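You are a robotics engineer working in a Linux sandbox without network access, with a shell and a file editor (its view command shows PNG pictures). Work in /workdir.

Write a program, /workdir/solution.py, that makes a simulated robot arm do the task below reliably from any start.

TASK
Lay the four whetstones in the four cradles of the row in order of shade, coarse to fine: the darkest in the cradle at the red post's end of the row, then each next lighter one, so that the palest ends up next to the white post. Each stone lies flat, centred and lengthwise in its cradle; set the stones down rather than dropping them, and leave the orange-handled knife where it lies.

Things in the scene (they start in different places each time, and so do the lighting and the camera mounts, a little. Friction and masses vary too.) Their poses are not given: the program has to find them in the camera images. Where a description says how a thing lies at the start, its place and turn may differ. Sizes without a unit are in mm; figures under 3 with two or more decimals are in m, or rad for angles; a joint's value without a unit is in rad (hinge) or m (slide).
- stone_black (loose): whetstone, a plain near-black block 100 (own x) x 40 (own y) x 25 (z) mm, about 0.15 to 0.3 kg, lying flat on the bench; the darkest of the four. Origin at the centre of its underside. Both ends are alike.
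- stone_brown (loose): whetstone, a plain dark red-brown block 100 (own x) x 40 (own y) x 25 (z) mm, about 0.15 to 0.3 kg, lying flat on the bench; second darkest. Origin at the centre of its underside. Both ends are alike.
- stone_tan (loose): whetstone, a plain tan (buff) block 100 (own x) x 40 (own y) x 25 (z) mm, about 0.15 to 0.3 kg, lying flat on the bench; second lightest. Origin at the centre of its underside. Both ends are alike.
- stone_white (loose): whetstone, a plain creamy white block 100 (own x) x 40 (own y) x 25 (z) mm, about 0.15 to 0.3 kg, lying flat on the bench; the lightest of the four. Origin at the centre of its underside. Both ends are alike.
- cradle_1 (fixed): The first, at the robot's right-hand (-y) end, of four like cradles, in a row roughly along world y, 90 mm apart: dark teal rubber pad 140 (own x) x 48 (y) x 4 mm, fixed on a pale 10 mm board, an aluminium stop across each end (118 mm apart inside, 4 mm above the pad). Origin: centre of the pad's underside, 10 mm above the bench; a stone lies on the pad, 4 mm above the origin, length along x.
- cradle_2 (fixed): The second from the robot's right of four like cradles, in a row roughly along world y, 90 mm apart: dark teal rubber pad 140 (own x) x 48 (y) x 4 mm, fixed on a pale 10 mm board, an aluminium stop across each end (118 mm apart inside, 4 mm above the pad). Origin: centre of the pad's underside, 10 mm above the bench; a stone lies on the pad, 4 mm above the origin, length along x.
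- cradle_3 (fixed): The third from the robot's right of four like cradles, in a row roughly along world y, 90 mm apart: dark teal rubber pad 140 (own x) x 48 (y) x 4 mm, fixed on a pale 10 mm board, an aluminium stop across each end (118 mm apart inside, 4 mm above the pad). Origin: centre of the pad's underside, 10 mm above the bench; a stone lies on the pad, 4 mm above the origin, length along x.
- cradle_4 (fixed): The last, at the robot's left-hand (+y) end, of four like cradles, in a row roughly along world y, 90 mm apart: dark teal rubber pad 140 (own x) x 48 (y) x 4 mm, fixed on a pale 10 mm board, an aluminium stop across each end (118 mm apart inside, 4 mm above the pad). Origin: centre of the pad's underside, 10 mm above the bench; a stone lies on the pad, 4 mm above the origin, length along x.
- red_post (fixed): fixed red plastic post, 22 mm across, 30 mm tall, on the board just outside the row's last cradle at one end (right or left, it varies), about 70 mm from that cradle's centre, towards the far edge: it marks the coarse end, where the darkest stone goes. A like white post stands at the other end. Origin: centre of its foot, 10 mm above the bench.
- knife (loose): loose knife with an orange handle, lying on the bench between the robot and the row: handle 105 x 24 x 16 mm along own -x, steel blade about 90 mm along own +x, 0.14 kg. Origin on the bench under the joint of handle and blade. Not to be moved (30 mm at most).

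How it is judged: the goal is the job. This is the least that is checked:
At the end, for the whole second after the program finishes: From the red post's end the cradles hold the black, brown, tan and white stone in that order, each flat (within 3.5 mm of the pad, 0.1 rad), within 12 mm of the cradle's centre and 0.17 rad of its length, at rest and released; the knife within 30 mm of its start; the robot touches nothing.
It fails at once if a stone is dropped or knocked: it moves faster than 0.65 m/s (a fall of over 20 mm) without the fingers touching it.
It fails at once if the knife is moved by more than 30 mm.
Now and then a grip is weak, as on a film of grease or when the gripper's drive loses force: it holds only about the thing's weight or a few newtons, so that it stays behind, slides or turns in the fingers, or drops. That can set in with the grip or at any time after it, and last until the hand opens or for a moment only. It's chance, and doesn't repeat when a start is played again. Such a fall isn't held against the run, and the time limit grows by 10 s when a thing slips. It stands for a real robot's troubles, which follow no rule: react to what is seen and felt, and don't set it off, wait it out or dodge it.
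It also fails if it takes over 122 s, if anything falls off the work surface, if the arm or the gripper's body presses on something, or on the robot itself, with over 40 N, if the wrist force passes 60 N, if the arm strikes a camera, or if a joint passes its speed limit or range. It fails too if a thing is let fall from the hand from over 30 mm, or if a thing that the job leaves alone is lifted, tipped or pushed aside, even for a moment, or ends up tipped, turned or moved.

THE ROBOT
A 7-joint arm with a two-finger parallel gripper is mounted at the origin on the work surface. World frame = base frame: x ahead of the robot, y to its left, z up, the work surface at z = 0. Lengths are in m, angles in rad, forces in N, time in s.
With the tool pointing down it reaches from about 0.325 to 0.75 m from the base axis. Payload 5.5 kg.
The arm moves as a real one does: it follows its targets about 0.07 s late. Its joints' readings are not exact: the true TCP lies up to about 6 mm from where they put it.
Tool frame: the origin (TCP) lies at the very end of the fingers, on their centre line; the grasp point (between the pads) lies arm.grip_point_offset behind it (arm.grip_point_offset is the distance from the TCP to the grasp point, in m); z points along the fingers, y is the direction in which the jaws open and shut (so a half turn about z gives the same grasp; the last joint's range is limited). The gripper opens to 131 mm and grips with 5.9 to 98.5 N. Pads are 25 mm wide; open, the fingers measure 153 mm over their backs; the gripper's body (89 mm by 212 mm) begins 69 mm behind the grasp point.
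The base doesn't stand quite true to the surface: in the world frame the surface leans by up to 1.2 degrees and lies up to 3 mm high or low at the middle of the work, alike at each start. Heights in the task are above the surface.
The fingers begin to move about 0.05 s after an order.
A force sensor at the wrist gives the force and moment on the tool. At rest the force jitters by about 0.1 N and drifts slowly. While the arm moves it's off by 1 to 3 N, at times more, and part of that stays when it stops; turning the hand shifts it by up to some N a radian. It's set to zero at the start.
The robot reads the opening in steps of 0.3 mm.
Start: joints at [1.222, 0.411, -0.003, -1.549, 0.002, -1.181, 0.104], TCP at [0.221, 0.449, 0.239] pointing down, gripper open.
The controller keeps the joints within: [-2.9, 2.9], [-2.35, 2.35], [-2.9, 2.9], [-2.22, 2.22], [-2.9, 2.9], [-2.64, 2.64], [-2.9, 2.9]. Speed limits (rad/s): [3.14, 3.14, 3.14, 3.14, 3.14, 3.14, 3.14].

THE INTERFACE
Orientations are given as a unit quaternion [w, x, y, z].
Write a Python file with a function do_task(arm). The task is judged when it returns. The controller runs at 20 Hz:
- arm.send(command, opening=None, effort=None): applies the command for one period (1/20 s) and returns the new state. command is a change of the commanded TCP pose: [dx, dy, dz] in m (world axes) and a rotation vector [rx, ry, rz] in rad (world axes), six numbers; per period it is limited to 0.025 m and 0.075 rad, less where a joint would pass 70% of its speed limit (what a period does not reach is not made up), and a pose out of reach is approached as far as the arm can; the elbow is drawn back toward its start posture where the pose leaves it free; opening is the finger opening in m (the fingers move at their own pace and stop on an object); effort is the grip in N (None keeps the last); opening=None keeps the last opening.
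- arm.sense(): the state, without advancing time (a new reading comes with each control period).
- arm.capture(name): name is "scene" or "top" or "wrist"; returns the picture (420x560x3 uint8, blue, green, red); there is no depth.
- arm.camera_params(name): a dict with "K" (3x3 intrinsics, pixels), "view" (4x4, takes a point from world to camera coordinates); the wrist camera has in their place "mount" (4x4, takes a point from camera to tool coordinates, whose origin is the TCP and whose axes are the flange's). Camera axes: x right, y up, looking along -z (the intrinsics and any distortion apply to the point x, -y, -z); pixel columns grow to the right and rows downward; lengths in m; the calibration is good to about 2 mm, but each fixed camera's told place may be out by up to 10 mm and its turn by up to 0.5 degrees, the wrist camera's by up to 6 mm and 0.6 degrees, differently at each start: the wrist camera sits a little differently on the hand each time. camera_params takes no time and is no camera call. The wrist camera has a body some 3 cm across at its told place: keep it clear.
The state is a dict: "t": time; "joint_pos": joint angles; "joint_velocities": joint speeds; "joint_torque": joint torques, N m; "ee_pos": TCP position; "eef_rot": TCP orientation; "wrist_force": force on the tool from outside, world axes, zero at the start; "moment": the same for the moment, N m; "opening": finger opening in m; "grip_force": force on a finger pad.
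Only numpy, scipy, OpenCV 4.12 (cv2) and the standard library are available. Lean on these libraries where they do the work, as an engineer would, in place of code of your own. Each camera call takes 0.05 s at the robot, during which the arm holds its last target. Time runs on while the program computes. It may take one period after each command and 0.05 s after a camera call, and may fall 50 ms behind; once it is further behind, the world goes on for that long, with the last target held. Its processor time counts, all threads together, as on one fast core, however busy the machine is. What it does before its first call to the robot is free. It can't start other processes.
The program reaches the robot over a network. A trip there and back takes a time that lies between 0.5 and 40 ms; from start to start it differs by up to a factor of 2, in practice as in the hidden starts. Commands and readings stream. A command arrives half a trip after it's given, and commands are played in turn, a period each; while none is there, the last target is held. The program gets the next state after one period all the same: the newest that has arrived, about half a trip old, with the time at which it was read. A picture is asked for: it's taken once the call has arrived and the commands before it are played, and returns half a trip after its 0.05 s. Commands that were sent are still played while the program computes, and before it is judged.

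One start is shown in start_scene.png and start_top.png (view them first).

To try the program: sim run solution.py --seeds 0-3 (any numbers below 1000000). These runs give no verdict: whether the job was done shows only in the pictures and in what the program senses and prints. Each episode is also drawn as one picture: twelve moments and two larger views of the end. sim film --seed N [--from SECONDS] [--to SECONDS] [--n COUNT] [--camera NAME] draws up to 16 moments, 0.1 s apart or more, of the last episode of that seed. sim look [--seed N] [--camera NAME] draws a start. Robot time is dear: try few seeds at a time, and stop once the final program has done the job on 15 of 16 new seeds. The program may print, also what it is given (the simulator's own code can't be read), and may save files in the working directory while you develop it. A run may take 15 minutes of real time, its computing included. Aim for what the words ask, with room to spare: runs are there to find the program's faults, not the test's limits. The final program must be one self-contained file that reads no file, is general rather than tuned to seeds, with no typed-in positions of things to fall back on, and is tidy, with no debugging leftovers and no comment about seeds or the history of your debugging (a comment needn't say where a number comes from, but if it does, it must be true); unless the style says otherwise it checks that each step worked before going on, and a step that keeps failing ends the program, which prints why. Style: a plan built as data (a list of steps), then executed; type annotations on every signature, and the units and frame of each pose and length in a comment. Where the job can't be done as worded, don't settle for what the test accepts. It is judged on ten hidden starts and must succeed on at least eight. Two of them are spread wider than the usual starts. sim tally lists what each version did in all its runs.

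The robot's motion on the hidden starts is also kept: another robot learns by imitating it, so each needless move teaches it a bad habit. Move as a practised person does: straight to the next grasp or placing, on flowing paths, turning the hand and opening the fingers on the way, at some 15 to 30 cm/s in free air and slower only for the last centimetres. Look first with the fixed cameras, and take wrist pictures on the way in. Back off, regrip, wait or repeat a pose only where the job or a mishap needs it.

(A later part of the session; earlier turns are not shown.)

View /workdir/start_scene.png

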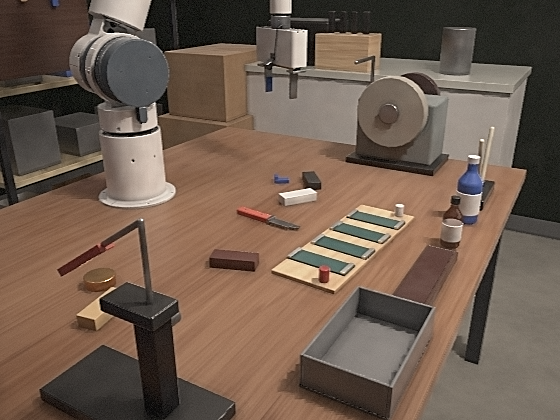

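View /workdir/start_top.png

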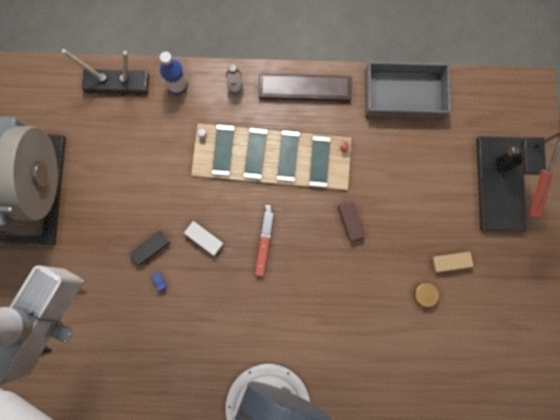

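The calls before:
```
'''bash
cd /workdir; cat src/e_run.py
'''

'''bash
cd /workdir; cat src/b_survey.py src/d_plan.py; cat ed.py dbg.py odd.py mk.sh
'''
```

```text

# ---------------------------------------------------------------- the robot

GRIP_EFFORT = 35.0  # N
FIRM_GRIP = 10.0  # N on a pad, at least
TOUCH_FORCE = 4.0  # N of rise that means a touch, when moving slowly
BUMP_FORCE = 12.0  # N of rise that means the hand has met something
JOINT_SPEED_CUT = 2.0  # rad/s; a little above this the controller cuts commands short
PICTURE_TIME = 0.05  # s from taking a picture to the reading that follows it


class Mishap(Exception):
    """Something went wrong with one stone, which then has to be found and fetched again."""

    def __init__(self, shade: str, what: str) -> None:
        super().__init__(f"the {shade} stone {what}")
        self.shade = shade


def tcp_pose(state: dict[str, Any]) -> Array:
    """The TCP pose in a reading."""
    return make_pose(state["ee_pos"], Rotation.from_quat(np.roll(state["eef_rot"], -1)).as_rotvec())


class Robot:
    """The arm, driven by TCP poses, and its cameras."""

    def __init__(self, arm: Any) -> None:
        self.arm = arm
        self.state = arm.sense()
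        self.target = tcp_pose(self.state)  # the commanded TCP pose
        self.recent = [self.target] * 3  # the last commanded poses, the newest last
        self.doubt = 0  # periods for which the commanded pose is still compared with the readings
        self.rising = False  # whether the last command was mainly upward
        self.shut = False  # whether the fingers were last told to grip
        self.forces = [0.0]  # N, upward wrist force in each period
        wrist = arm.camera_params("wrist")
        self.intrinsics = np.array(wrist["K"])
        self.picture_size = (0, 0)  # rows and columns, known from the first wrist picture on
        self.mount = np.array(wrist["mount"])  # camera pose in the tool frame

    def step(self, target: Array, opening: float | None = None) -> None:
        """Aim for a TCP pose, and a finger opening (m), for one period."""
        change = difference(target, self.target)
        change /= max(1.0, np.linalg.norm(change[:3]) / 0.024, np.linalg.norm(change[3:]) / 0.074)
        self.state = self.arm.send(change, opening=opening, effort=GRIP_EFFORT)
        self.target = displaced(self.target, change)
        self.shut = self.shut if opening is None else opening == 0
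        self.rising = change[2] > np.linalg.norm(change[:2])
        self.forces.append(float(self.state["wrist_force"][2]))
        self.recent = self.recent[1:] + [self.target]
        self.resync()

    def resync(self) -> None:
        """Keep `target` true where the controller cuts commands short, at its speed limits or out of reach."""
        trail = resample(np.array(self.recent), np.linspace(0, len(self.recent) - 1, 9))
        error = min((difference(tcp_pose(self.state), pose) for pose in trail), key=size_of)
        if size_of(error) > 0.012 or np.abs(self.state["joint_velocities"]).max() > JOINT_SPEED_CUT:
            self.doubt = 10
        if self.doubt > 0 and np.linalg.norm(self.state["wrist_force"]) < BUMP_FORCE:
            self.doubt -= 1
            self.recent = [displaced(pose, 0.4 * error) for pose in self.recent]
            self.target = self.recent[-1]

    def push(self) -> float:
        """How far (N) the upward wrist force has risen above its recent level."""
        return float(self.state["wrist_force"][2] - np.median(self.forces[-12:]))

    def follow(self, path: Array, opening: float | None, stop: Callable[[], bool]) -> bool:
        """Play a path; False if `stop` cut it short."""
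        for pose in path:
            for _ in range(10):
                self.step(pose, opening)
                if stop():
                    return False
                if size_of(difference(pose, self.target)) < 0.006:
                    break
        return True

    def back_off(self) -> None:
        """Return to the last target before a touch, so as not to press on anything."""
        self.step(self.recent[0])

    def coast(self) -> None:
        """Come to rest smoothly, without going any lower."""
        change = difference(self.recent[-1], self.recent[-2])
        change[2] = max(change[2], 0.0)
        for share in (0.6, 0.25):
            self.step(displaced(self.target, share * change))

    def close_fingers(self) -> None:
        """Shut the fingers until they grip or stall, easing upward so that they do not press the stone on the bench."""
        for period in range(20):
            before = self.state["opening"]
            ease = 0.001 if self.push() > TOUCH_FORCE else 0.0004 if period < 3 else 0.0  # m
            self.step(displaced(self.target, np.r_[ease * UP, 0, 0, 0]), 0.0)
            closed = before - self.state["opening"]
            if (self.state["grip_force"] > 0.8 * GRIP_EFFORT and period > 1) or (closed < 0.0004 and period > 7):
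                return

    def open_fingers(self, opening: float) -> None:
        """Open the fingers to nearly this width (m)."""
        for _ in range(20):
            self.step(self.target, opening)
            if self.state["opening"] > opening - 0.006:
                return
        raise Failure("the fingers do not open")

    def look_down(self) -> View:
        """An overhead picture, with the hand and wrist masked."""
        params = self.arm.camera_params("top")
        view = make_view(self.arm.capture("top"), np.array(params["K"]), np.linalg.inv(params["view"]))
        view.hide(transform(self.target, box_corners((-0.08, -0.13, -0.5), (0.10, 0.13, -BODY_START))))
        view.hide(transform(self.target, box_corners((-0.03, -0.09, -0.1), (0.03, 0.09, 0.0))))
        return view

    def look(self) -> tuple[View, Array]:
        """A wrist picture, and the TCP pose at the moment it was taken."""
        before = self.arm.sense()
        picture = self.arm.capture("wrist")
        self.state = self.arm.sense()
        share = np.clip(1 - PICTURE_TIME / max(self.state["t"] - before["t"], PICTURE_TIME), 0, 1)
        hand = displaced(tcp_pose(before), 0.85 * share * difference(tcp_pose(self.state), tcp_pose(before)))
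        view = make_view(picture, self.intrinsics, hand @ self.mount)
        hide_hand(view, hand, self.state["opening"])
        return view, hand

    def best_moment(self, path: Array, points: Array, enough: float, stretch: tuple[float, float, float],
                    opening: float, held: Array | None = None) -> int:
        """How many poses of a path to play before a wrist picture that shows `enough` (a share) of these world points.

        `stretch` is the nearest, the preferred and the farthest distance (m) from the path's end;
        `opening` (m) and `held` (a stone's pose in the tool frame) tell what is in the camera's way.
        """
        blank = View(np.zeros(0), self.intrinsics, self.mount, np.ones(self.picture_size, np.float32))
        hide_hand(blank, np.eye(4), opening)
        if held is not None:
            blank.hide(transform(held, box_corners(-STONE_HALF - 0.002, STONE_HALF + 0.002)))
        to_go = distance_to_go(path)
        options = []
        for count in range(int((to_go > stretch[2]).sum()), max(int((to_go > stretch[0]).sum()), 1) + 1):
            lagging = max(count - 2, 0)  # the arm is about a period behind its target
            share = sample(blank.clear, blank.pixels(transform(np.linalg.inv(path[lagging]), points))).mean()
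            options.append((min(round(float(share), 2), enough), -abs(to_go[lagging] - stretch[1]), count))
        return max(options)[2]

    def calibrate_mount(self) -> None:
        """Correct the wrist camera's told place by where it sees the finger pads."""
        view = make_view(self.arm.capture("wrist"), self.intrinsics, self.mount)
        self.picture_size = view.clear.shape
        pads = finger_shape(self.state["opening"])

        def shape_from(eye: Array) -> Shape:
            """The pads look alike from anywhere the camera may sit."""
            return pads

        fit = fit_pose(view, shape_from, np.eye(4), MOUNT_SPREAD)
        if fit.support < 0.4:
            raise Failure("the wrist camera does not see the fingers where they should be")
        self.mount = np.linalg.inv(fit.pose) @ self.mount


# ---------------------------------------------------------------- the job

MAX_MISHAPS = 5  # with one stone
PICK_DROP = 0.125  # m above the grasp: travelling height of the empty hand
CARRY_HEIGHT = 0.070  # m above the grasp or the seat
PICK_LOOK = (0.075, 0.095, 0.135)  # m before the grasp: nearest, preferred and farthest place for the wrist picture
PLACE_LOOK = (0.045, 0.072, 0.20)  # likewise, before the end of a placing move
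CHECK_RISE, CHECK_LOOK = 0.085, 0.060  # m above a stone just laid: travelling height, wrist picture
OVERRUN = 0.010  # m that a placing move may go below the seat to find it
SEAT_TOLERANCE = np.array([0.008, 0.007, 0.011, 0.1])  # along, across, above (m) and heading (rad)


@dataclass
class Step:
    """One entry of the plan."""
    action: str  # "find", "pick", "place" or "withdraw"
    shade: str = ""


@dataclass
class Job:
    """What is known of the scene, and the steps that change it."""
    robot: Robot
    room: Surroundings
    rough_stones: dict[str, Array]  # from the overhead camera
    rough_cradles: dict[str, Array]  # by the shade that belongs there
    stones: dict[str, Array] = field(default_factory=dict)  # from the wrist camera, or as last handled
    cradles: dict[str, Array] = field(default_factory=dict)
    grasp: Grasp | None = None  # the one in use
    laid: list[str] = field(default_factory=list)  # seen to lie right
    unchecked: str = ""  # just laid, to be looked at on the way up
    bumps: list[Array] = field(default_factory=list)  # poses where a fingertip may have met something

    def corrected(self, rough: Array) -> Array:
        """A pose from the overhead camera, less that camera's error as far as it is known."""
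        return displaced(rough, np.r_[self.room.shift, 0, 0, 0])

    def stone(self, shade: str) -> Array:
        """Best known pose of a stone."""
        return self.stones.get(shade, self.corrected(self.rough_stones[shade]))

    def cradle(self, shade: str) -> Array:
        """Best known pose of a stone's cradle."""
        if shade in self.cradles:
            return self.cradles[shade]
        if not self.cradles:
            return self.corrected(self.rough_cradles[shade])
        shifts = [pose[:2, 3] - self.rough_cradles[other][:2, 3] for other, pose in self.cradles.items()]
        return displaced(self.rough_cradles[shade], np.r_[np.mean(shifts, axis=0), 0, 0, 0, 0])

    def seated(self, shade: str, stone: Array) -> bool:
        """Whether a stone with this pose lies flat, centred and lengthwise in its cradle."""
        inside = np.linalg.inv(self.cradle(shade)) @ stone
        errors = np.r_[inside[:3, 3] - [0, 0, STONE_HALF[2]], wrap(2 * heading(inside)) / 2]
        return bool(np.all(np.abs(errors) < SEAT_TOLERANCE)) and abs(inside[2, 2]) > np.cos(0.1)

    def bumped(self) -> bool:
        """Whether the hand has met something on its way across or down."""
        robot = self.robot
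        return not robot.rising and (robot.push() > BUMP_FORCE or np.linalg.norm(robot.state["wrist_force"]) > 2 * BUMP_FORCE)

    def touched(self) -> bool:
        """Whether the hand, coming down slowly, has touched something."""
        return self.robot.push() > TOUCH_FORCE or self.bumped()

    def grip_lost(self) -> bool:
        """Whether the fingers have shut past the stone."""
        return self.robot.state["opening"] < self.grasp.width - 0.005

    def travel(self, path: Array, opening: float | None, shade: str) -> None:
        """Play a stretch of path with an empty hand."""
        if not self.robot.follow(path, opening, self.bumped):
            self.robot.back_off()
            raise Mishap(shade, "could not be reached: the hand met something")

    def leave(self, path: Array, opening: float | None) -> Array:
        """Rise along a path from a stone just laid, check it on the way, and return the rest of the path."""
        shade, self.unchecked = self.unchecked, ""
        if not shade:
            return path
        heights = path[:, 2, 3] - self.robot.target[2, 3]
        clear, look = (int(np.argmax(heights > min(height, heights.max() - 1e-4))) + 1 for height in (0.025, CHECK_LOOK))
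        self.travel(path[:clear], None, shade)
        self.travel(path[clear:look], opening, shade)
        fit = fit_pose(self.robot.look()[0], stone_shape, self.stone(shade), LAID_SPREAD)
        if fit.support < MIN_SUPPORT or not self.seated(shade, fit.pose):
            raise Mishap(shade, "does not lie right in its cradle")
        self.stones[shade] = fit.pose
        self.laid.append(shade)
        return path[look:]

    def rise(self) -> float:
        """How far (m) the empty hand goes up before it travels."""
        return CHECK_RISE if self.unchecked else max(0.0, CHECK_RISE - self.robot.target[2, 3])

    def pick(self, shade: str) -> list[Step]:
        """Go to a stone, measure it on the way down, and grip it."""
        robot = self.robot
        guess = face_up(self.stone(shade))
        obstacles = [(self.stone(other), STONE_HALF) for other in SHADES if other != shade]
        obstacles += [(bump, np.full(3, 0.01)) for bump in self.bumps]
        grasp = choose_grasp(guess, self.cradle(shade), robot.target, self.room, obstacles)
        leg = Leg(self.rise(), PICK_DROP, look=PICK_LOOK[2])
        if shade in self.stones and (guess[2, 2] < 1 - 1e-6 or guess[2, 3] > STONE_HALF[2] + 0.009):
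            leg.creep, leg.landing = 0.02, 0.02  # it has fallen on something, which the fingers may meet
        path = plan_path(robot.target, guess @ grasp.hand, leg, self.room)
        path = self.leave(path, grasp.opening)
        look = robot.best_moment(path, transform(top_face(guess), ring(0.062, 0.026, 0.0)), 1.0, PICK_LOOK, grasp.opening)
        self.travel(path[:look], grasp.opening, shade)

        view, _ = robot.look()
        measured = shade in self.stones
        fit = fit_pose(view, stone_shape, guess, LAID_SPREAD if measured else ROUGH_SPREAD, 2000)
        if fit.support < MIN_SUPPORT or shade_misfit(view, top_face(fit.pose))[SHADES.index(shade)] > MAX_SHADE_MISFIT:
            raise Mishap(shade, "is not where it was expected")
        if not measured:
            self.room.shift[:2] = fit.pose[:2, 3] - self.rough_stones[shade][:2, 3]
        stone = self.stones[shade] = self.levelled(fit.pose)

        path = redirect(path[look:], stone @ grasp.hand, 0.03)
        near = int((distance_to_go(path) > 0.02).sum())
        if not (robot.follow(path[:near], grasp.opening, self.bumped) and robot.follow(path[near:], grasp.opening, self.touched)):
            robot.back_off()
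            if robot.target[2, 3] - (stone @ grasp.hand)[2, 3] > 0.009:
                self.bumps += [robot.target @ make_pose((0, sign * (grasp.opening + FINGER_THICKNESS) / 2, 0)) for sign in (-1, 1)]
                raise Mishap(shade, "could not be reached: a finger met something")
        robot.close_fingers()
        if robot.state["grip_force"] < FIRM_GRIP:
            robot.open_fingers(grasp.opening)
            robot.close_fingers()
        if abs(robot.state["opening"] - grasp.width) > 0.004 or robot.state["grip_force"] < FIRM_GRIP:
            raise Mishap(shade, "is not gripped firmly")
        held = np.linalg.inv(grasp.hand)
        held[[0, 2], 3] = transform(np.linalg.inv(tcp_pose(robot.state)), stone[:3, 3])[[0, 2]]
        self.grasp = Grasp(np.linalg.inv(held), grasp.width, grasp.opening, grasp.seat)
        return []

    @staticmethod
    def levelled(pose: Array) -> Array:
        """The pose made level, unless it is tilted by more than the bench's lean and the noise."""
        return make_pose(pose[:3, 3], (0, 0, heading(pose))) if pose[2, 2] > np.cos(0.05) else pose

    def carry(self, path: Array, shade: str, contact: Callable[[], bool]) -> bool:
        """Play a stretch of path with the stone in hand; False if `contact` cut it short."""
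        robot = self.robot

        def interrupted() -> bool:
            """Whether the stone is gone or has touched."""
            return self.grip_lost() or contact()

        if robot.follow(path, None, interrupted):
            return True
        self.stones[shade] = tcp_pose(robot.state) @ np.linalg.inv(self.grasp.hand)
        if self.grip_lost():
            robot.coast()
            raise Mishap(shade, "slipped from the fingers")
        robot.back_off()
        return False

    def measure_held(self, view: View, hand: Array, doubted: bool) -> None:
        """Update the grasp from where the wrist picture, taken at this TCP pose, shows the stone."""
        own = View(view.colour, view.intrinsics, self.robot.mount, view.clear)
        held = np.linalg.inv(self.grasp.hand)
        firm = slid = fit_pose(own, stone_shape, held, HELD_SPREAD, 400)
        if doubted or firm.support < MIN_SUPPORT:
            fits = [fit_pose(own, stone_shape, displaced(held, np.array([0, 0, 0.003, 0, turn, 0])), SLID_SPREAD)
                    for turn in (0.0, -0.3, 0.3, -0.6, 0.6)]
            slid = max(fits, key=lambda fit: fit.score + 0.5 * fit.support)
        if slid.support >= max(0.7, firm.support + 0.15):
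            held = slid.pose
        elif firm.support >= MIN_SUPPORT:
            held = displaced(held, np.r_[firm.pose[:3, 3] - held[:3, 3], 0, 0, 0])
        self.grasp.hand = np.linalg.inv(held)
        view.hide(transform(hand @ held, box_corners(-STONE_HALF - 0.0015, STONE_HALF + 0.0015)))

    def place(self, shade: str) -> list[Step]:
        """Carry the stone to its cradle, measure both on the way down, set it down by touch and let go."""
        robot, grasp = self.robot, self.grasp

        def goal() -> Array:
            """TCP pose a little below the one that seats the stone."""
            return displaced(self.cradle(shade) @ grasp.seat @ grasp.hand, np.r_[-OVERRUN * UP, 0, 0, 0])

        for attempt in range(3):
            drop = CARRY_HEIGHT + OVERRUN
            rise = float(np.clip(goal()[2, 3] + drop - robot.target[2, 3], 0.04, CARRY_HEIGHT))
            path = plan_path(robot.target, goal(), Leg(rise, drop, 0.035, OVERRUN + 0.006, 0.02, drop), self.room)
            outline = transform(self.cradle(shade), ring(*PAD_HALF, 0.0))
            look = robot.best_moment(path, outline, 0.4, PLACE_LOOK, grasp.width, np.linalg.inv(grasp.hand))
            if not self.carry(path[:look], shade, self.bumped):
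                continue
            view, hand = robot.look()
            self.measure_held(view, hand, attempt > 0)
            if not self.carry(path[look:look + 1], shade, self.bumped):
                continue
            fit = fit_pose(view, cradle_shape, self.cradle(shade), NEXT_CRADLE_SPREAD if self.cradles else FIRST_CRADLE_SPREAD)
            if fit.support >= MIN_SUPPORT:
                self.cradles[shade] = self.levelled(fit.pose)
            elif not self.cradles:  # else the cradles already measured fix the row
                continue
            path = redirect(path[look + 1:], goal(), OVERRUN + 0.015)
            near = int((distance_to_go(path) > OVERRUN + 0.015).sum())
            if self.carry(path[:near], shade, self.bumped):
                self.carry(path[near:], shade, self.touched)
            if robot.state["ee_pos"][2] - goal()[2, 3] < OVERRUN + 0.014:
                break
        else:
            self.set_down(shade)
        self.stones[shade] = tcp_pose(robot.state) @ np.linalg.inv(grasp.hand)
        robot.open_fingers(grasp.width + 0.016)
        self.unchecked = shade
        return []

    def set_down(self, shade: str) -> None:
        """Lower the stone onto whatever is beneath it."""
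        start = self.robot.target
        depths = np.arange(0, start[2, 3] + OVERRUN, 0.02 * PERIOD)
        if self.robot.push() < TOUCH_FORCE:
            self.carry(np.array([displaced(start, np.r_[-depth * UP, 0, 0, 0]) for depth in depths]), shade, self.touched)

    def find(self, shade: str) -> list[Step]:
        """Look for a stone near where it was lost; return the steps for it and for any stone it has knocked."""
        robot = self.robot
        near = self.stone(shade)[:3, 3]
        opening = max(robot.state["opening"], 2 * STONE_HALF[1] + 0.02)
        if robot.shut and robot.state["opening"] > 2 * STONE_HALF[2] - 0.003 and robot.state["grip_force"] > 0:
            opening = min(robot.state["opening"] + 0.016, MAX_OPENING)
            robot.open_fingers(opening)
        others = [self.stone(other) for other in SHADES if other != shade]
        for height, back, span, support in ((0.135, 0.02, 0.10, 0.75), (0.22, 0.07, 0.20, MIN_SUPPORT)):
            facing = make_pose((near[0], near[1], height), (0, 0, heading(robot.target))) @ make_pose((-back, 0, 0), (np.pi, 0, 0))
            viewpoint = self.roomy(facing)
            self.travel(plan_path(robot.target, viewpoint, Leg(self.rise(), 0.0, landing=0.1), self.room), opening, shade)
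            view, _ = robot.look()
            stone = find_fallen(view, shade, self.stone(shade), span, others, support)
            if stone is not None:
                break
        else:
            raise Mishap(shade, "is nowhere to be seen")
        self.stones[shade] = self.levelled(face_up(stone))
        steps = []
        if self.cradles and self.seated(shade, stone):
            self.laid.append(shade)
        else:
            steps += [Step("pick", shade), Step("place", shade)]
        for other in [other for other in self.laid if other != shade]:
            if np.linalg.norm(self.stone(other)[:2, 3] - stone[:2, 3]) < 0.13:
                view.hide(transform(stone, box_corners(-STONE_HALF, STONE_HALF)))
                fit = fit_pose(view, stone_shape, self.stone(other), LAID_SPREAD)
                if fit.support < MIN_SUPPORT or not self.seated(other, fit.pose):
                    self.laid.remove(other)
                    steps.append(Step("find", other))
        return steps

    def roomy(self, hand: Array) -> Array:
        """The TCP pose, drawn towards the middle of the reach until nothing crowds it."""
        towards = np.r_[np.mean(REACH) - hand[0, 3], -hand[1, 3], 0, 0, 0, 0]
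        for share in np.arange(0, 0.5, 0.04):
            moved = displaced(hand, share * towards)
            if self.room.crowding(moved[None])[0] == 0 and REACH[0] + 0.02 < np.hypot(*moved[:2, 3]) < REACH[1] - 0.03:
                break
        return moved

    def withdraw(self, shade: str) -> list[Step]:
        """Lift the hand clear of the last stone."""
        start = self.robot.target
        if self.rise() > 0:
            goal = displaced(start, np.r_[self.rise() * way_out(start), 0, 0, 0])
            path = plan_path(start, goal, Leg(0.0, 0.0, landing=TRAVEL_SPEED), self.room)
            last = self.unchecked
            self.travel(self.leave(path, None), None, last)
        return []


def survey(robot: Robot) -> Job:
    """Find the cradles, the stones and the clutter from overhead."""
    view = robot.look_down()
    cradles = find_cradles(view)
    stones = find_stones(view, cradles)
    spread = np.array([0.003, 0.003, 0.0005, 0.002, 0.002, 0.07])  # m, rad; world axes
    cradles = [polish_pose(view, cradle_shape, pose, pose, spread)[0] for pose in cradles]
    stones = {shade: polish_pose(view, stone_shape, pose, pose, spread)[0] for shade, pose in stones.items()}
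    return Job(robot, Surroundings(view, list(stones.values()), cradles), stones, dict(zip(SHADES, cradles)))


def build_plan(job: Job) -> list[Step]:
    """Pick and place each stone, in the order with the least travel."""

    def travel(order: tuple[str, ...]) -> float:
        """Level distance (m) that the hand covers."""
        stops = [job.robot.target] + [pose for shade in order for pose in (job.stone(shade), job.cradle(shade))]
        return float(np.linalg.norm(np.diff(np.array(stops)[:, :2, 3], axis=0), axis=1).sum())

    order = min(itertools.permutations(SHADES), key=travel)
    return [Step(action, shade) for shade in order for action in ("pick", "place")] + [Step("withdraw")]


def execute(job: Job, plan: list[Step]) -> None:
    """Carry out the steps; after a mishap, that stone's steps start again with finding it."""
    actions = {"find": job.find, "pick": job.pick, "place": job.place, "withdraw": job.withdraw}
    mishaps = dict.fromkeys(SHADES, 0)
    while plan:
        try:
            plan = actions[plan[0].action](plan[0].shade) + plan[1:]
        except Mishap as mishap:
            print(f"{job.robot.state['t']:.1f} s: {mishap}")
            mishaps[mishap.shade] += 1
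            if mishaps[mishap.shade] >= MAX_MISHAPS:
                raise Failure(f"{MAX_MISHAPS} tries have failed; last, {mishap}") from mishap
            plan = [Step("find", mishap.shade)] + [step for step in plan if step.shade != mishap.shade]


def do_task(arm: Any) -> None:
    """Lay the whetstones in their cradles, coarse to fine from the red post."""
    cv2.setNumThreads(1)
    try:
        robot = Robot(arm)
        job = survey(robot)
        robot.calibrate_mount()
        execute(job, build_plan(job))
    except Failure as failure:
        print(f"Stopped: {failure}.")
    else:
        print("All four stones were seen to lie in their cradles.")
```

```text

# ---------------------------------------------------------------- pictures

@dataclass
class View:
    """A picture and where it was taken from."""
    colour: Array  # per pixel: log brightness, redness, yellowness
    intrinsics: Array  # 3x3, pixels
    camera: Array  # camera pose; x right, y up, looking along -z
    clear: Array  # per pixel: 1 where the hand does not hide the scene, else 0

    def projection(self) -> Array:
        """3x4 matrix from world points (m) to homogeneous pixels."""
        return self.intrinsics @ np.diag([1.0, -1.0, -1.0]) @ np.linalg.inv(self.camera)[:3]

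    def pixels(self, points: Array) -> Array:
        """Pixel (column, row) of world points (..., 3; m)."""
        matrix = self.projection()
        seen = points @ matrix[:, :3].T + matrix[:, 3]
        return seen[..., :2] / seen[..., 2:]

    def hide(self, corners: Array) -> None:
        """Mark the convex body with these corners (m, world) as hiding the scene."""
        hull = cv2.convexHull(self.pixels(corners).round().astype(np.int32))
        cv2.fillConvexPoly(self.clear, hull, 0.0)


def make_view(picture: Array, intrinsics: Array, camera: Array) -> View:
    """View of a BGR picture, in log colours, which keep their hue in shadow."""
    logs = cv2.log(picture.astype(np.float32) + 16.0)
    mix = np.array([[1 / 3, 1 / 3, 1 / 3], [0, -2, 2], [-2, 2, 0]], np.float32)
    clear = np.zeros(picture.shape[:2], np.float32)
    clear[2:-2, 2:-2] = 1.0
    return View(cv2.transform(logs, mix), intrinsics, camera, clear)


def sample(image: Array, pixels: Array) -> Array:
    """The image interpolated at pixels (..., 2); zero outside it."""
    grid = pixels.reshape(pixels.shape[0], -1, 2).astype(np.float32)
    values = cv2.remap(image, grid, None, cv2.INTER_LINEAR)
    return values.reshape(pixels.shape[:-1] + image.shape[2:])


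@dataclass
class Chart:
    """A square grid on a level plane; columns run along its frame's x, rows along its y."""
    frame: Array  # pose of the grid's centre
    cell: float  # m
    size: int  # cells along a side

    def to_world(self) -> Array:
        """4x3 matrix from (column, row, 1) to homogeneous world points (m)."""
        corner = -self.cell * (self.size - 1) / 2
        return self.frame @ np.array([[self.cell, 0, corner], [0, self.cell, corner], [0, 0, 0], [0, 0, 1]])

    def points(self, columns: Array, rows: Array) -> Array:
        """World positions (m) of cells."""
        return np.stack([columns, rows, np.ones_like(rows)], axis=-1) @ self.to_world()[:3].T

    def cells(self, points: Array) -> Array:
        """(column, row) under world points (..., 3; m)."""
        return transform(np.linalg.inv(self.frame), points)[..., :2] / self.cell + (self.size - 1) / 2

    def fill(self, image: Array, points: Array, value: float) -> None:
        """Set the cells under the convex hull of world points (m)."""
        cv2.fillConvexPoly(image, cv2.convexHull(self.cells(points).round().astype(np.int32)), value)

    def draw(self, view: View, image: Array) -> Array:
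        """One of the view's images as seen from straight above the plane."""
        return cv2.warpPerspective(image, view.projection() @ self.to_world(), (self.size, self.size),
                                   flags=cv2.INTER_LINEAR | cv2.WARP_INVERSE_MAP, borderMode=cv2.BORDER_REPLICATE)


def work_chart(height: float, cell: float) -> Chart:
    """Chart of everything the arm reaches ahead of its base, at a world height (m)."""
    return Chart(make_pose((REACH[1] * 2 / 3, 0, height)), cell, int(2 * REACH[1] / cell))


# ---------------------------------------------------------------- finding things

# Typical log brightness (less the picture's median), redness and yellowness of each shade.
SHADE_COLOURS = np.array([[-0.30, 0.05, 0.02], [-0.17, 0.48, 0.08], [0.35, 0.27, 0.48], [0.63, 0.03, 0.02]])
SHADE_SPREAD = np.array([0.22, 0.09, 0.07])
MAX_SHADE_MISFIT = 5.0  # spreads


def face_colour(view: View, face: Array) -> Array:
    """Colour of an oblong face with this pose, its brightness less the picture's median."""
    patch = np.array([(x, y, 0) for x in np.linspace(-0.035, 0.035, 8) for y in (-0.006, 0, 0.006)])
    colour = np.median(sample(view.colour, view.pixels(transform(face, patch))), axis=0)
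    return colour - [np.median(view.colour[::8, ::8, 0][view.clear[::8, ::8] > 0]), 0, 0]


def shade_misfit(view: View, face: Array) -> Array:
    """For each shade, how many spreads the colour of the face with this pose lies from it."""
    return np.linalg.norm((face_colour(view, face) - SHADE_COLOURS) / SHADE_SPREAD, axis=1)


def oblong_scores(colour: Array, half: tuple[int, int]) -> Array:
    """How well an even oblong of these half sizes (columns, rows) stands out at each cell."""
    sides = []
    for axis in (0, 1):
        slope = cv2.Sobel(colour, cv2.CV_32F, 1 - axis, axis, scale=0.25)
        along = 2 * half[1 - axis] - 1
        slope = cv2.blur(slope, (along, 1) if axis else (1, along))
        strength = cv2.sqrt(cv2.transform(slope * slope, np.ones((1, 3))))
        sides += [np.roll(strength, sign * half[axis], axis=1 - axis) for sign in (-1, 1)]
    inner = (2 * round(0.8 * half[0]) - 1, 2 * round(0.6 * half[1]) - 1)
    mean = cv2.blur(colour, inner)
    variance = cv2.transform(cv2.blur(colour * colour, inner) - mean * mean, np.ones((1, 3)))
    outline = cv2.sqrt(cv2.sqrt(sides[0] * sides[1] * sides[2] * sides[3]))
    return outline - cv2.sqrt(np.maximum(variance, 0))


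def find_oblongs(view: View, area: Chart, half_size: Array) -> list[tuple[float, Array]]:
    """(score, pose) of the oblongs of this half size (m) in the chart's plane, the best first."""
    half = (round(half_size[0] / area.cell), round(half_size[1] / area.cell))
    smooth = cv2.GaussianBlur(view.colour, (0, 0), 0.8)
    found = []
    for angle in np.arange(0, np.pi / 2 - 1e-6, np.pi / 18):
        chart = Chart(area.frame @ make_pose(turn=(0, 0, angle)), area.cell, area.size)
        colour = chart.draw(view, smooth)
        for sizes, yaw in ((half, angle), (half[::-1], angle - np.pi / 2)):
            scores = oblong_scores(colour, sizes)
            peaks = (scores >= cv2.dilate(scores, np.ones((7, 7)))) & (scores > 0.04)
            rows, columns = np.nonzero(peaks)
            points = chart.points(columns, rows)
            radius = np.hypot(points[:, 0], points[:, 1])
            for index in np.nonzero((radius > REACH[0] - 0.05) & (radius < REACH[1] + 0.02))[0]:
                found.append((float(scores[rows[index], columns[index]]), points[index], yaw))
    kept: list[tuple[float, Array]] = []
    free = area.draw(view, view.clear)
    for score, point, yaw in sorted(found, key=lambda item: -item[0]):
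        if sample(free, area.cells(point[None]))[0] > 0.5:
            kept.append((score, make_pose(point, (0, 0, yaw))))
            area.fill(free, transform(kept[-1][1], box_corners((*-half_size - 0.012, 0), (*half_size + 0.012, 0))), 0)
    return kept


def find_cradles(view: View) -> list[Array]:
    """Rough poses of the cradles, from the red post's end, from the overhead view."""
    pads = [(score, pose) for score, pose in find_oblongs(view, work_chart(PAD_LEVEL, 0.004), PAD_HALF)
            if face_colour(view, pose)[1] < 0.05][:10]
    rows = []
    for four in itertools.combinations(sorted(pads, key=lambda pad: pad[1][1, 3]), len(SHADES)):
        steps = [transform(np.linalg.inv(a), b[:3, 3]) for (_, a), (_, b) in zip(four, four[1:])]
        if np.abs(np.array(steps) - [0, CRADLE_PITCH, 0]).max() < 0.03:
            rows.append(four)
    if not rows:
        raise Failure("no row of four cradles is in sight")
    row = [pose for _, pose in max(rows, key=lambda four: sum(score for score, _ in four))]
    redness = []
    for pad, side in ((row[0], -1), (row[-1], 1)):
        around = [(x, side * y, 0.02) for x in np.arange(0, 1, 0.05) * POST_DISTANCE
                  for y in np.arange(0.5, 1.1, 0.05) * POST_DISTANCE]
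        colours = sample(view.colour, view.pixels(transform(pad, np.array(around))))
        redness.append(np.sort(colours[:, 1])[-8:].mean())
    if abs(redness[0] - redness[1]) < 0.15:
        raise Failure("cannot tell the red post from the white one")
    return row if redness[0] > redness[1] else row[::-1]


def find_stones(view: View, cradles: list[Array]) -> dict[str, Array]:
    """Rough pose of each stone lying on the bench beside the row, from the overhead view."""
    faces = [(score, face) for score, face in find_oblongs(view, work_chart(2 * STONE_HALF[2], 0.004), STONE_HALF[:2])
             if all(np.linalg.norm(face[:2, 3] - cradle[:2, 3]) > 0.08 for cradle in cradles)][:30]
    if len(faces) < len(SHADES):
        raise Failure("fewer than four stones are in sight")
    misfit = np.array([shade_misfit(view, face) for _, face in faces])
    cost = misfit - 3 * np.log([[score] for score, _ in faces])
    stones = {}
    for index, shade in zip(*linear_sum_assignment(cost)):
        if misfit[index, shade] > MAX_SHADE_MISFIT:
            raise Failure(f"nothing in sight looks like the {SHADES[shade]} stone")
        stones[SHADES[shade]] = faces[index][1] @ make_pose((0, 0, -STONE_HALF[2]))
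    return stones


# ---------------------------------------------------------------- room for the hand

FINGER_MARGIN = 0.007  # m wanted between a finger and anything beside the stone
TALL_MARGIN = 0.042  # m wanted between the hand and a tall thing's footprint, which it may overhang
RIM = 0.9 * REACH[1]  # m from the base axis
# Outline of the gripper's body, the wrist camera and the wrist (m, tool frame).
HAND_OUTLINE = np.array([(x * BODY_HALF[0], y * BODY_HALF[1], -z) for x in (-1, 1) for y in (-1, 0, 1) for z in (BODY_START, 0.19)]
                        + [(0.095, y, -0.19) for y in (-0.04, -0.01)]
                        + [(0.07 * np.cos(a), 0.07 * np.sin(a), -0.33) for a in np.arange(8) * np.pi / 4])


def signed_distance(mask: Array, cell: float) -> Array:
    """Distance (m) of each cell from the masked area; negative inside it."""
    return cell * (cv2.distanceTransform(1 - mask, cv2.DIST_L2, 5) - cv2.distanceTransform(mask, cv2.DIST_L2, 5))


def around(poses: list[Array], half_side: float) -> Array:
    """World corners (m) of a square of this half side (m) about each pose."""
    return np.vstack([transform(pose, box_corners((-half_side, -half_side, 0), (half_side, half_side, 0))) for pose in poses])


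class Surroundings:
    """Everything on the bench but the stones, as the overhead camera saw it."""

    def __init__(self, view: View, stones: list[Array], cradles: list[Array]) -> None:
        self.chart = work_chart(0.01, 0.003)
        self.shift = np.zeros(3)  # m, world: where the wrist camera finds things, less where this view put them
        colour = self.chart.draw(view, cv2.GaussianBlur(view.colour, (0, 0), 0.7))
        bench = np.median(sample(view.colour, view.pixels(np.array(
            [(r * np.cos(a), r * np.sin(a), 0) for r in np.linspace(*REACH, 15) for a in np.linspace(-0.8, 0.8, 25)]))), axis=0)
        # Shade and glare make the wood greyer but leave its hue.
        share = np.clip(colour[..., 1:] @ bench[1:] / (bench[1:] @ bench[1:]), np.where(colour[..., 0] > bench[0], 0.35, 0.55), 1.25)
        things = (np.linalg.norm(colour[..., 1:] - share[..., None] * bench[1:], axis=2) > 0.11).astype(np.uint8)
        things[self.chart.draw(view, view.clear) < 0.5] = 0
        eye, height = view.camera[:3, 3], self.chart.frame[2, 3]
        for stone in stones:
            corners = transform(stone, box_corners(-STONE_HALF - [0.006, 0.006, 0], STONE_HALF + [0.006, 0.006, 0]))
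            self.chart.fill(things, eye + (corners - eye) * (height - eye[2]) / (corners[:, 2:] - eye[2]), 0)
        things = cv2.morphologyEx(things, cv2.MORPH_OPEN, np.ones((3, 3), np.uint8))
        # What stands around the rim of the reach is machines, bottles and trays: taken as tall, its pieces joined up.
        tall = things.copy()
        cv2.circle(tall, tuple(self.chart.cells(np.zeros(3)).round().astype(int)), round(RIM / self.chart.cell), 0, -1)
        self.chart.fill(tall, around(cradles, BOARD_EDGE + 0.02), 0)
        for stone in stones:
            self.chart.fill(tall, around([stone], STONE_HALF[0] + 0.015), 0)
        join = 2 * round(0.13 / self.chart.cell) + 1
        self.tall = signed_distance(cv2.morphologyEx(tall, cv2.MORPH_CLOSE, np.ones((join, join), np.uint8)), self.chart.cell)
        self.chart.fill(things, around(cradles, BOARD_EDGE), 1)
        self.low = signed_distance(things, self.chart.cell)

    def distance(self, distances: Array, points: Array) -> Array:
        """A distance map's values (m) under world points (..., 3; m)."""
        return sample(distances, np.clip(self.chart.cells(points - self.shift), 0, self.chart.size - 1))

    def crowding(self, hands: Array) -> Array:
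        """By how much (m) each TCP pose (n, 4, 4) brings the hand too near to a tall thing."""
        points = HAND_OUTLINE @ hands[:, :3, :3].transpose(0, 2, 1) + hands[:, None, :3, 3]
        return np.maximum(TALL_MARGIN - self.distance(self.tall, points).min(axis=1), 0)


# ---------------------------------------------------------------- grasps

MAX_TILT = 0.9  # rad of the tool from the vertical
MAX_HEADING = 2.0  # rad from world x
MAX_WRIST_TURN = 2.4  # rad from the arm's plane; the last joint stops at 2.9


@dataclass
class Grasp:
    """A way to hold a stone and to lay it in its cradle."""
    hand: Array  # TCP pose in the stone's frame
    width: float  # m of stone between the pads
    opening: float  # m, on the way in
    seat: Array  # the stone's final pose in the cradle's frame


def face_up(stone: Array) -> Array:
    """The same stone's pose with its z axis on the upper side."""
    return stone if stone[2, 2] >= 0 else stone @ make_pose(turn=(np.pi, 0, 0))


def feasible(hand: Array) -> bool:
    """Whether the wrist can comfortably take this TCP pose."""
    turn = heading(hand) - np.arctan2(hand[1, 3], hand[0, 3])
    return -hand[2, 2] > np.cos(MAX_TILT) and abs(heading(hand)) < MAX_HEADING and abs(turn) < MAX_WRIST_TURN


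def grasp_choices() -> list[tuple[float, Array, float]]:
    """(cost, TCP pose in the stone's frame, width in m); across the middle is the plain grasp."""
    choices = []
    for quarter, lean in itertools.product(range(4), (0.0, -0.17, 0.17, -0.35, 0.35, -np.pi / 4, np.pi / 4)):
        by_ends = quarter % 2 == 1
        floor_gap = 0.010 if by_ends else 0.0085  # m from the fingertips to the stone's underside; the ends have stops to clear
        depth = (STONE_HALF[2] - floor_gap - FINGER_HALF_WIDTH * abs(np.sin(lean))) / np.cos(lean)
        for offset in (0.0,) if by_ends else (0.0, -0.014, 0.014):
            hand = (make_pose((offset, 0, 0), (0, 0, quarter * np.pi / 2)) @ make_pose(turn=(np.pi, 0, 0))
                    @ make_pose(turn=(0, lean, 0)) @ make_pose((0, 0, depth)))
            choices.append((2.5 * by_ends + 6 * abs(lean) + 80 * abs(offset), hand, 2 * STONE_HALF[0 if by_ends else 1]))
    return choices


GRASP_CHOICES = grasp_choices()


def choose_grasp(stone: Array, cradle: Array, hand_now: Array, room: Surroundings, obstacles: list[tuple[Array, Array]]) -> Grasp:
    """The plainest grasp with the least turning that leaves room; obstacles are boxes (pose, half size in m)."""
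    to_boxes = [(np.linalg.inv(pose), half) for pose, half in obstacles]
    floor = lowest_point(stone)
    seats = [make_pose((0, 0, STONE_HALF[2]), (0, 0, yaw)) for yaw in (0.0, np.pi)]
    options = []
    for (cost, hand, width), seat in itertools.product(GRASP_CHOICES, seats):
        pick, place = stone @ hand, cradle @ seat @ hand
        if not (feasible(pick) and feasible(place)):
            continue
        cost += 0.5 * (abs(heading(pick) - heading(hand_now)) + abs(heading(place) - heading(pick)))
        if width > 2 * STONE_HALF[1]:  # a stone held by its ends hides the cradle unless the camera leads the way
            way = place[:2, 3] - pick[:2, 3]
            cost += 1.5 * (1 - place[:2, 0] @ way / max(np.linalg.norm(way), 0.1))
        for pose in (pick, place):  # pointing away from the base straightens the wrist, where it steers badly
            cost += 10 * max(pose[:2, 2] @ pose[:2, 3] / np.linalg.norm(pose[:2, 3]) - 0.35, 0)
        crowding = room.crowding(np.array([pick, place]))
        cost += 4 * max(np.arccos(min(-pick[2, 2], 1.0)) - 0.35, 0) + (60 * crowding + 9000 * crowding ** 2).sum()
        for play, play_cost in ((0.010, 0.0), (0.006, 0.6)):  # m between each pad and the stone
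            tips = transform(pick, np.array([(x * FINGER_HALF_WIDTH, sign * (width / 2 + play + y * FINGER_THICKNESS), 0)
                                             for x in (-1, 0, 1) for y in (0.3, 1) for sign in (-1, 1)]))
            beside, above = room.distance(room.low, tips), tips[:, 2] - PAD_LEVEL - STOP_HEIGHT
            gaps = [np.maximum(beside, above).min(), tips[:, 2].min() - floor]
            gaps += [(np.abs(transform(to_box, tips)) - half).max(axis=1).min() for to_box, half in to_boxes]
            squeeze = sum(max(FINGER_MARGIN - gap, 0) for gap in gaps)
            options.append((cost + play_cost + 600 * squeeze, Grasp(hand, width, width + 2 * play, seat)))
    if not options:
        raise Failure("no grasp suits the way the stone lies")
    return min(options, key=lambda option: option[0])[1]


# ---------------------------------------------------------------- paths

TRAVEL_SPEED = 0.28  # m/s
LOOK_SPEED = 0.16  # m/s
TURN_SPEED = 1.25  # rad/s
TILT_SPEED = 0.5  # rad/s; tilting the hand swings the whole forearm
ACCELERATION = 0.8  # m/s^2
CORNER = 0.10  # m of level travel over which a rise or descent is rounded off
STRAIGHT_RISE = 0.028  # m that the hand goes straight up before it starts across


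@dataclass
class Leg:
    """The shape of one move; lengths in m along the way out of the start or into the goal."""
    rise: float  # to travelling height
    drop: float  # from travelling height
    straight: float = 0.045  # of the drop, kept straight
    creep: float = 0.0  # at the end, at the landing speed
    landing: float = 0.04  # m/s
    look: float = 0.0  # before the goal: where the hand eases off for a wrist picture


def way_out(hand: Array) -> Array:
    """The steepest world direction that keeps the fingers in their own planes."""
    up = UP - hand[2, 1] * hand[:3, 1]
    return up / np.linalg.norm(up)


def curve(start: Array, goal: Array, leg: Leg, bow: float) -> Array:
    """TCP poses (n, 4, 4) up from the start, across (bowed sideways by `bow`, m) and down to the goal."""
    a, b, up_a, up_b = start[:3, 3], goal[:3, 3], way_out(start), way_out(goal)
    top_a, top_b = a + leg.rise * up_a, b + leg.drop * up_b
    clear_a, clear_b = a + min(STRAIGHT_RISE, leg.rise) * up_a, b + min(leg.straight, leg.drop) * up_b
    corner = (top_b - top_a) * min(0.5, CORNER / max(np.linalg.norm(top_b - top_a), 1e-6))
    t = np.linspace(0, 1, 40, endpoint=False)[:, None]
    across = np.vstack([(1 - t) ** 2 * clear_a + 2 * t * (1 - t) * top_a + t ** 2 * (top_a + corner),
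                        (1 - t) * (top_a + corner) + t * (top_b - corner),
                        (1 - t) ** 2 * (top_b - corner) + 2 * t * (1 - t) * top_b + t ** 2 * clear_b])
    points = np.vstack([(1 - t) * a + t * clear_a, across, (1 - t) * clear_b + t * b, b])
    travelled = np.r_[0, np.cumsum(np.linalg.norm(np.diff(points, axis=0), axis=1))]
    begin, end = travelled[len(t)], travelled[len(t) + len(across)]
    lengths = np.linspace(0, travelled[-1], 240)
    points = np.stack([np.interp(lengths, travelled, axis) for axis in points.T], axis=1)
    share = np.clip((lengths - begin) / max(end - begin, 1e-6), 0, 1)
    sideways = np.cross(UP, top_b - top_a)
    points += np.outer(bow * np.sin(np.pi * share) ** 2, sideways / max(np.linalg.norm(sideways), 0.05))
    # The heading goes the way that does not wind the wrist up; any tilt changes along with it.
    turned = smoothstep(share)
    headings = [heading(start), heading(goal)]
    tilts = Rotation.from_rotvec(-np.outer(headings, UP)) * Rotation.from_matrix([start[:3, :3], goal[:3, :3]])
    poses = np.tile(np.eye(4), (len(points), 1, 1))
    poses[:, :3, :3] = (Rotation.from_rotvec(np.outer(np.interp(turned, (0, 1), headings), UP)) * Slerp((0, 1), tilts)(turned)).as_matrix()
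    poses[:, :3, 3] = points
    return poses


def resample(poses: Array, places: Array) -> Array:
    """Poses (n, 4, 4) interpolated at fractional indices."""
    indices = np.arange(len(poses))
    result = np.tile(np.eye(4), (len(places), 1, 1))
    result[:, :3, :3] = Slerp(indices, Rotation.from_matrix(poses[:, :3, :3]))(places).as_matrix()
    result[:, :3, 3] = np.stack([np.interp(places, indices, axis) for axis in poses[:, :3, 3].T], axis=1)
    return result


def pace(poses: Array, leg: Leg) -> Array:
    """One pose per control period along the curve: from rest to rest, within the speed limits."""
    steps = np.diff(poses[:, :3, 3], axis=0)
    lengths = np.maximum(np.linalg.norm(steps, axis=1), 1e-7)
    rotations = Rotation.from_matrix(poses[:, :3, :3])
    turns = (rotations[1:] * rotations[:-1].inv()).magnitude()
    tilts = np.linalg.norm(np.diff(poses[:, :3, 2], axis=0), axis=1)
    bends = np.linalg.norm(np.gradient(steps / lengths[:, None], axis=0), axis=1) / lengths
    middle = np.cumsum(lengths) - lengths / 2
    to_go = lengths.sum() - middle
    limit = np.min([TURN_SPEED * lengths / (turns + 1e-9), TILT_SPEED * lengths / (tilts + 1e-9),
                    np.sqrt(ACCELERATION / np.clip(bends, 1e-6, 200)), leg.landing + 4 * np.maximum(to_go - leg.creep, 0),
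                    np.where(to_go < leg.look, LOOK_SPEED, TRAVEL_SPEED),
                    np.sqrt(2 * ACCELERATION * np.minimum(middle, to_go))], axis=0)
    speed = np.sqrt((limit ** 2 + 2 * ACCELERATION * np.abs(middle - middle[:, None])).min(axis=1))
    times = np.r_[0, np.cumsum(lengths / speed)]
    ticks = np.linspace(0, times[-1], int(times[-1] / PERIOD) + 2)[1:]
    return resample(poses, np.interp(ticks, times, np.arange(len(poses))))


def plan_path(start: Array, goal: Array, leg: Leg, room: Surroundings) -> Array:
    """Timed TCP poses to the goal, as straight as the tall things and the arm's own base allow."""
    options = []
    for bow in (0.0, 0.04, -0.04, 0.08, -0.08, 0.12, -0.12):
        poses = curve(start, goal, leg, bow)
        radius = np.hypot(poses[:, 0, 3], poses[:, 1, 3])
        trouble = room.crowding(poses) + np.maximum(REACH[0] + 0.02 - radius, 0) + np.maximum(radius - REACH[1] + 0.02, 0)
        excess = trouble.max() - max(trouble[0], trouble[-1])
        options.append((excess + 0.05 * abs(bow), poses))
        if excess < 0.003:
            break
    return pace(min(options, key=lambda option: option[0])[1], leg)


def redirect(path: Array, goal: Array, done_by: float) -> Array:
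    """The rest of a path bent onto a corrected goal, all of the change made `done_by` (m) before its end."""
    change = difference(goal, path[-1])
    count = max(int((distance_to_go(path) > done_by).sum()), 1)
    needed = int(max(np.linalg.norm(change[:3]) / 0.004, np.linalg.norm(change[3:]) / 0.025)) + 1
    if needed > count:
        path, count = np.concatenate([resample(path, np.linspace(0, count - 1, needed)), path[count:]]), needed
    return np.array([displaced(pose, change * smoothstep((index + 1) / count)) for index, pose in enumerate(path)])


def distance_to_go(path: Array) -> Array:
    """Straight distance (m) of each pose of a path from its last."""
    return np.linalg.norm(path[:, :3, 3] - path[-1, :3, 3], axis=1)

def rep(f,*pairs):
    s=open(f).read()
    for a,b in pairs:
        if isinstance(a,tuple):
            i=s.index(a[0]); j=s.index(a[1],i); s=s[:i]+b+s[j:]
        else:
            assert a in s,(f,a)
            s=s.replace(a,b)
    open(f,'w').write(s)

import pickle,time
_L=dict(H=[],fits=[],pics=[],ev=[])
_U=np.array([1000,1000,1000,57.3,57.3,57.3]); np.set_printoptions(precision=1,suppress=True,linewidth=200)
_fit=fit_pose
def fit_pose(view,sf,guess,spread,tries=1200):
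    f=_fit(view,sf,guess,spread,tries)
    _L['fits'].append(dict(pic=len(_L['pics'])-1,kind=sf.__name__,cam=view.camera,K=view.intrinsics,guess=guess,spread=spread,pose=f.pose,score=f.score,support=f.support,clear=view.clear.astype(bool),i=len(_L['H'])))
    return f
class _Arm:
    def __init__(s,a): s.a=a
    def sense(s): return s.a.sense()
    def camera_params(s,n): return s.a.camera_params(n)
    def capture(s,n):
        im=s.a.capture(n); _L['pics'].append((n,im,s.a.camera_params(n))); return im
    def send(s,c,opening=None,effort=None):
        opening,effort=_tamper(s,opening,effort)
        st=s.a.send(c,opening=opening,effort=effort); _L['H'].append((st,c,opening)); return st
def _tamper(s,o,e): return o,e
def _wrap(n):
    f=getattr(Job,n)
    def g(self,shade):
        _L['job']=self
        _L['ev'].append((n,shade,len(_L['H']))); r=f(self,shade)
        if n=='place': _L['ev'].append(('rel',shade,len(_L['H']),difference(self.stones[shade],self.cradle(shade)@self.grasp.seat)*_U,self.grasp.width,np.arccos(-self.grasp.hand[2,2])))
        return r
    setattr(Job,n,g)
for _n in ('pick','place','find','withdraw'): _wrap(_n)
_do=do_task
def do_task(arm):
    tag=time.time_ns()%10**13//10**6
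    print('log',tag)
    try: _do(_Arm(arm))
    finally:
        j=_L.pop('job',None)
        if j: _L['cradles']=j.cradles; _L['stones']=j.stones
        pickle.dump(_L,open(f'/workdir/d/r_{tag}.pkl','wb'))

_done=set(); _SC=SCEN
_pl=Job.place; _cg=choose_grasp; _pk=Job.pick
_ALL=list(GRASP_CHOICES)
def _pick(self,shade):
    global GRASP_CHOICES
    GRASP_CHOICES=_ALL
    if shade not in _done and _SC[len(_done)]=='side': GRASP_CHOICES=[c for c in _ALL if c[2]>.05 and -c[1][2,2]<.75]
    return _pk(self,shade)
def _place(self,shade):
    if shade in _done: return _pl(self,shade)
    k=_SC[len(_done)]; _done.add(shade); r=self.robot; g=self.grasp; C=self.cradle(shade)
    if k=='side':
        S=self.stone(shade); T=min([displaced(S@make_pose(turn=(a,0,0)),np.r_[0,0,.0075,0,0,0]) for a in (-np.pi/2,np.pi/2)],key=lambda T:(T@g.hand)[2,2]); h=.012
    else:
        s=-np.sign(C[1,3]-np.mean([c[1,3] for c in self.rough_cradles.values()]))
        T=C@make_pose(*{'edge':((-.085,.02,0),(0,0,.3)),'diag':((0,.04*s,0),(0,0,.5)),'stop':((.016,.002,0),(0,0,0)),'roll':((-.083,0,0),(0,0,1.4))}[k])@g.seat; h=.035
    self.carry(plan_path(r.target,displaced(T@g.hand,np.r_[0,0,h,0,0,0]),Leg(.07,.04),self.room),shade,self.bumped); self.set_down(shade)
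    self.stones[shade]=displaced(tcp_pose(r.state)@np.linalg.inv(g.hand),np.r_[.015,.015,.05,0,0,0]); r.open_fingers(g.width+.028)
    for _ in range(5): r.step(r.target)
    raise Mishap(shade,'was put down: '+k)
Job.place=_place; Job.pick=_pick
cat src/*.py > solution.py; cat solution.py dbg.py > debug.py
```

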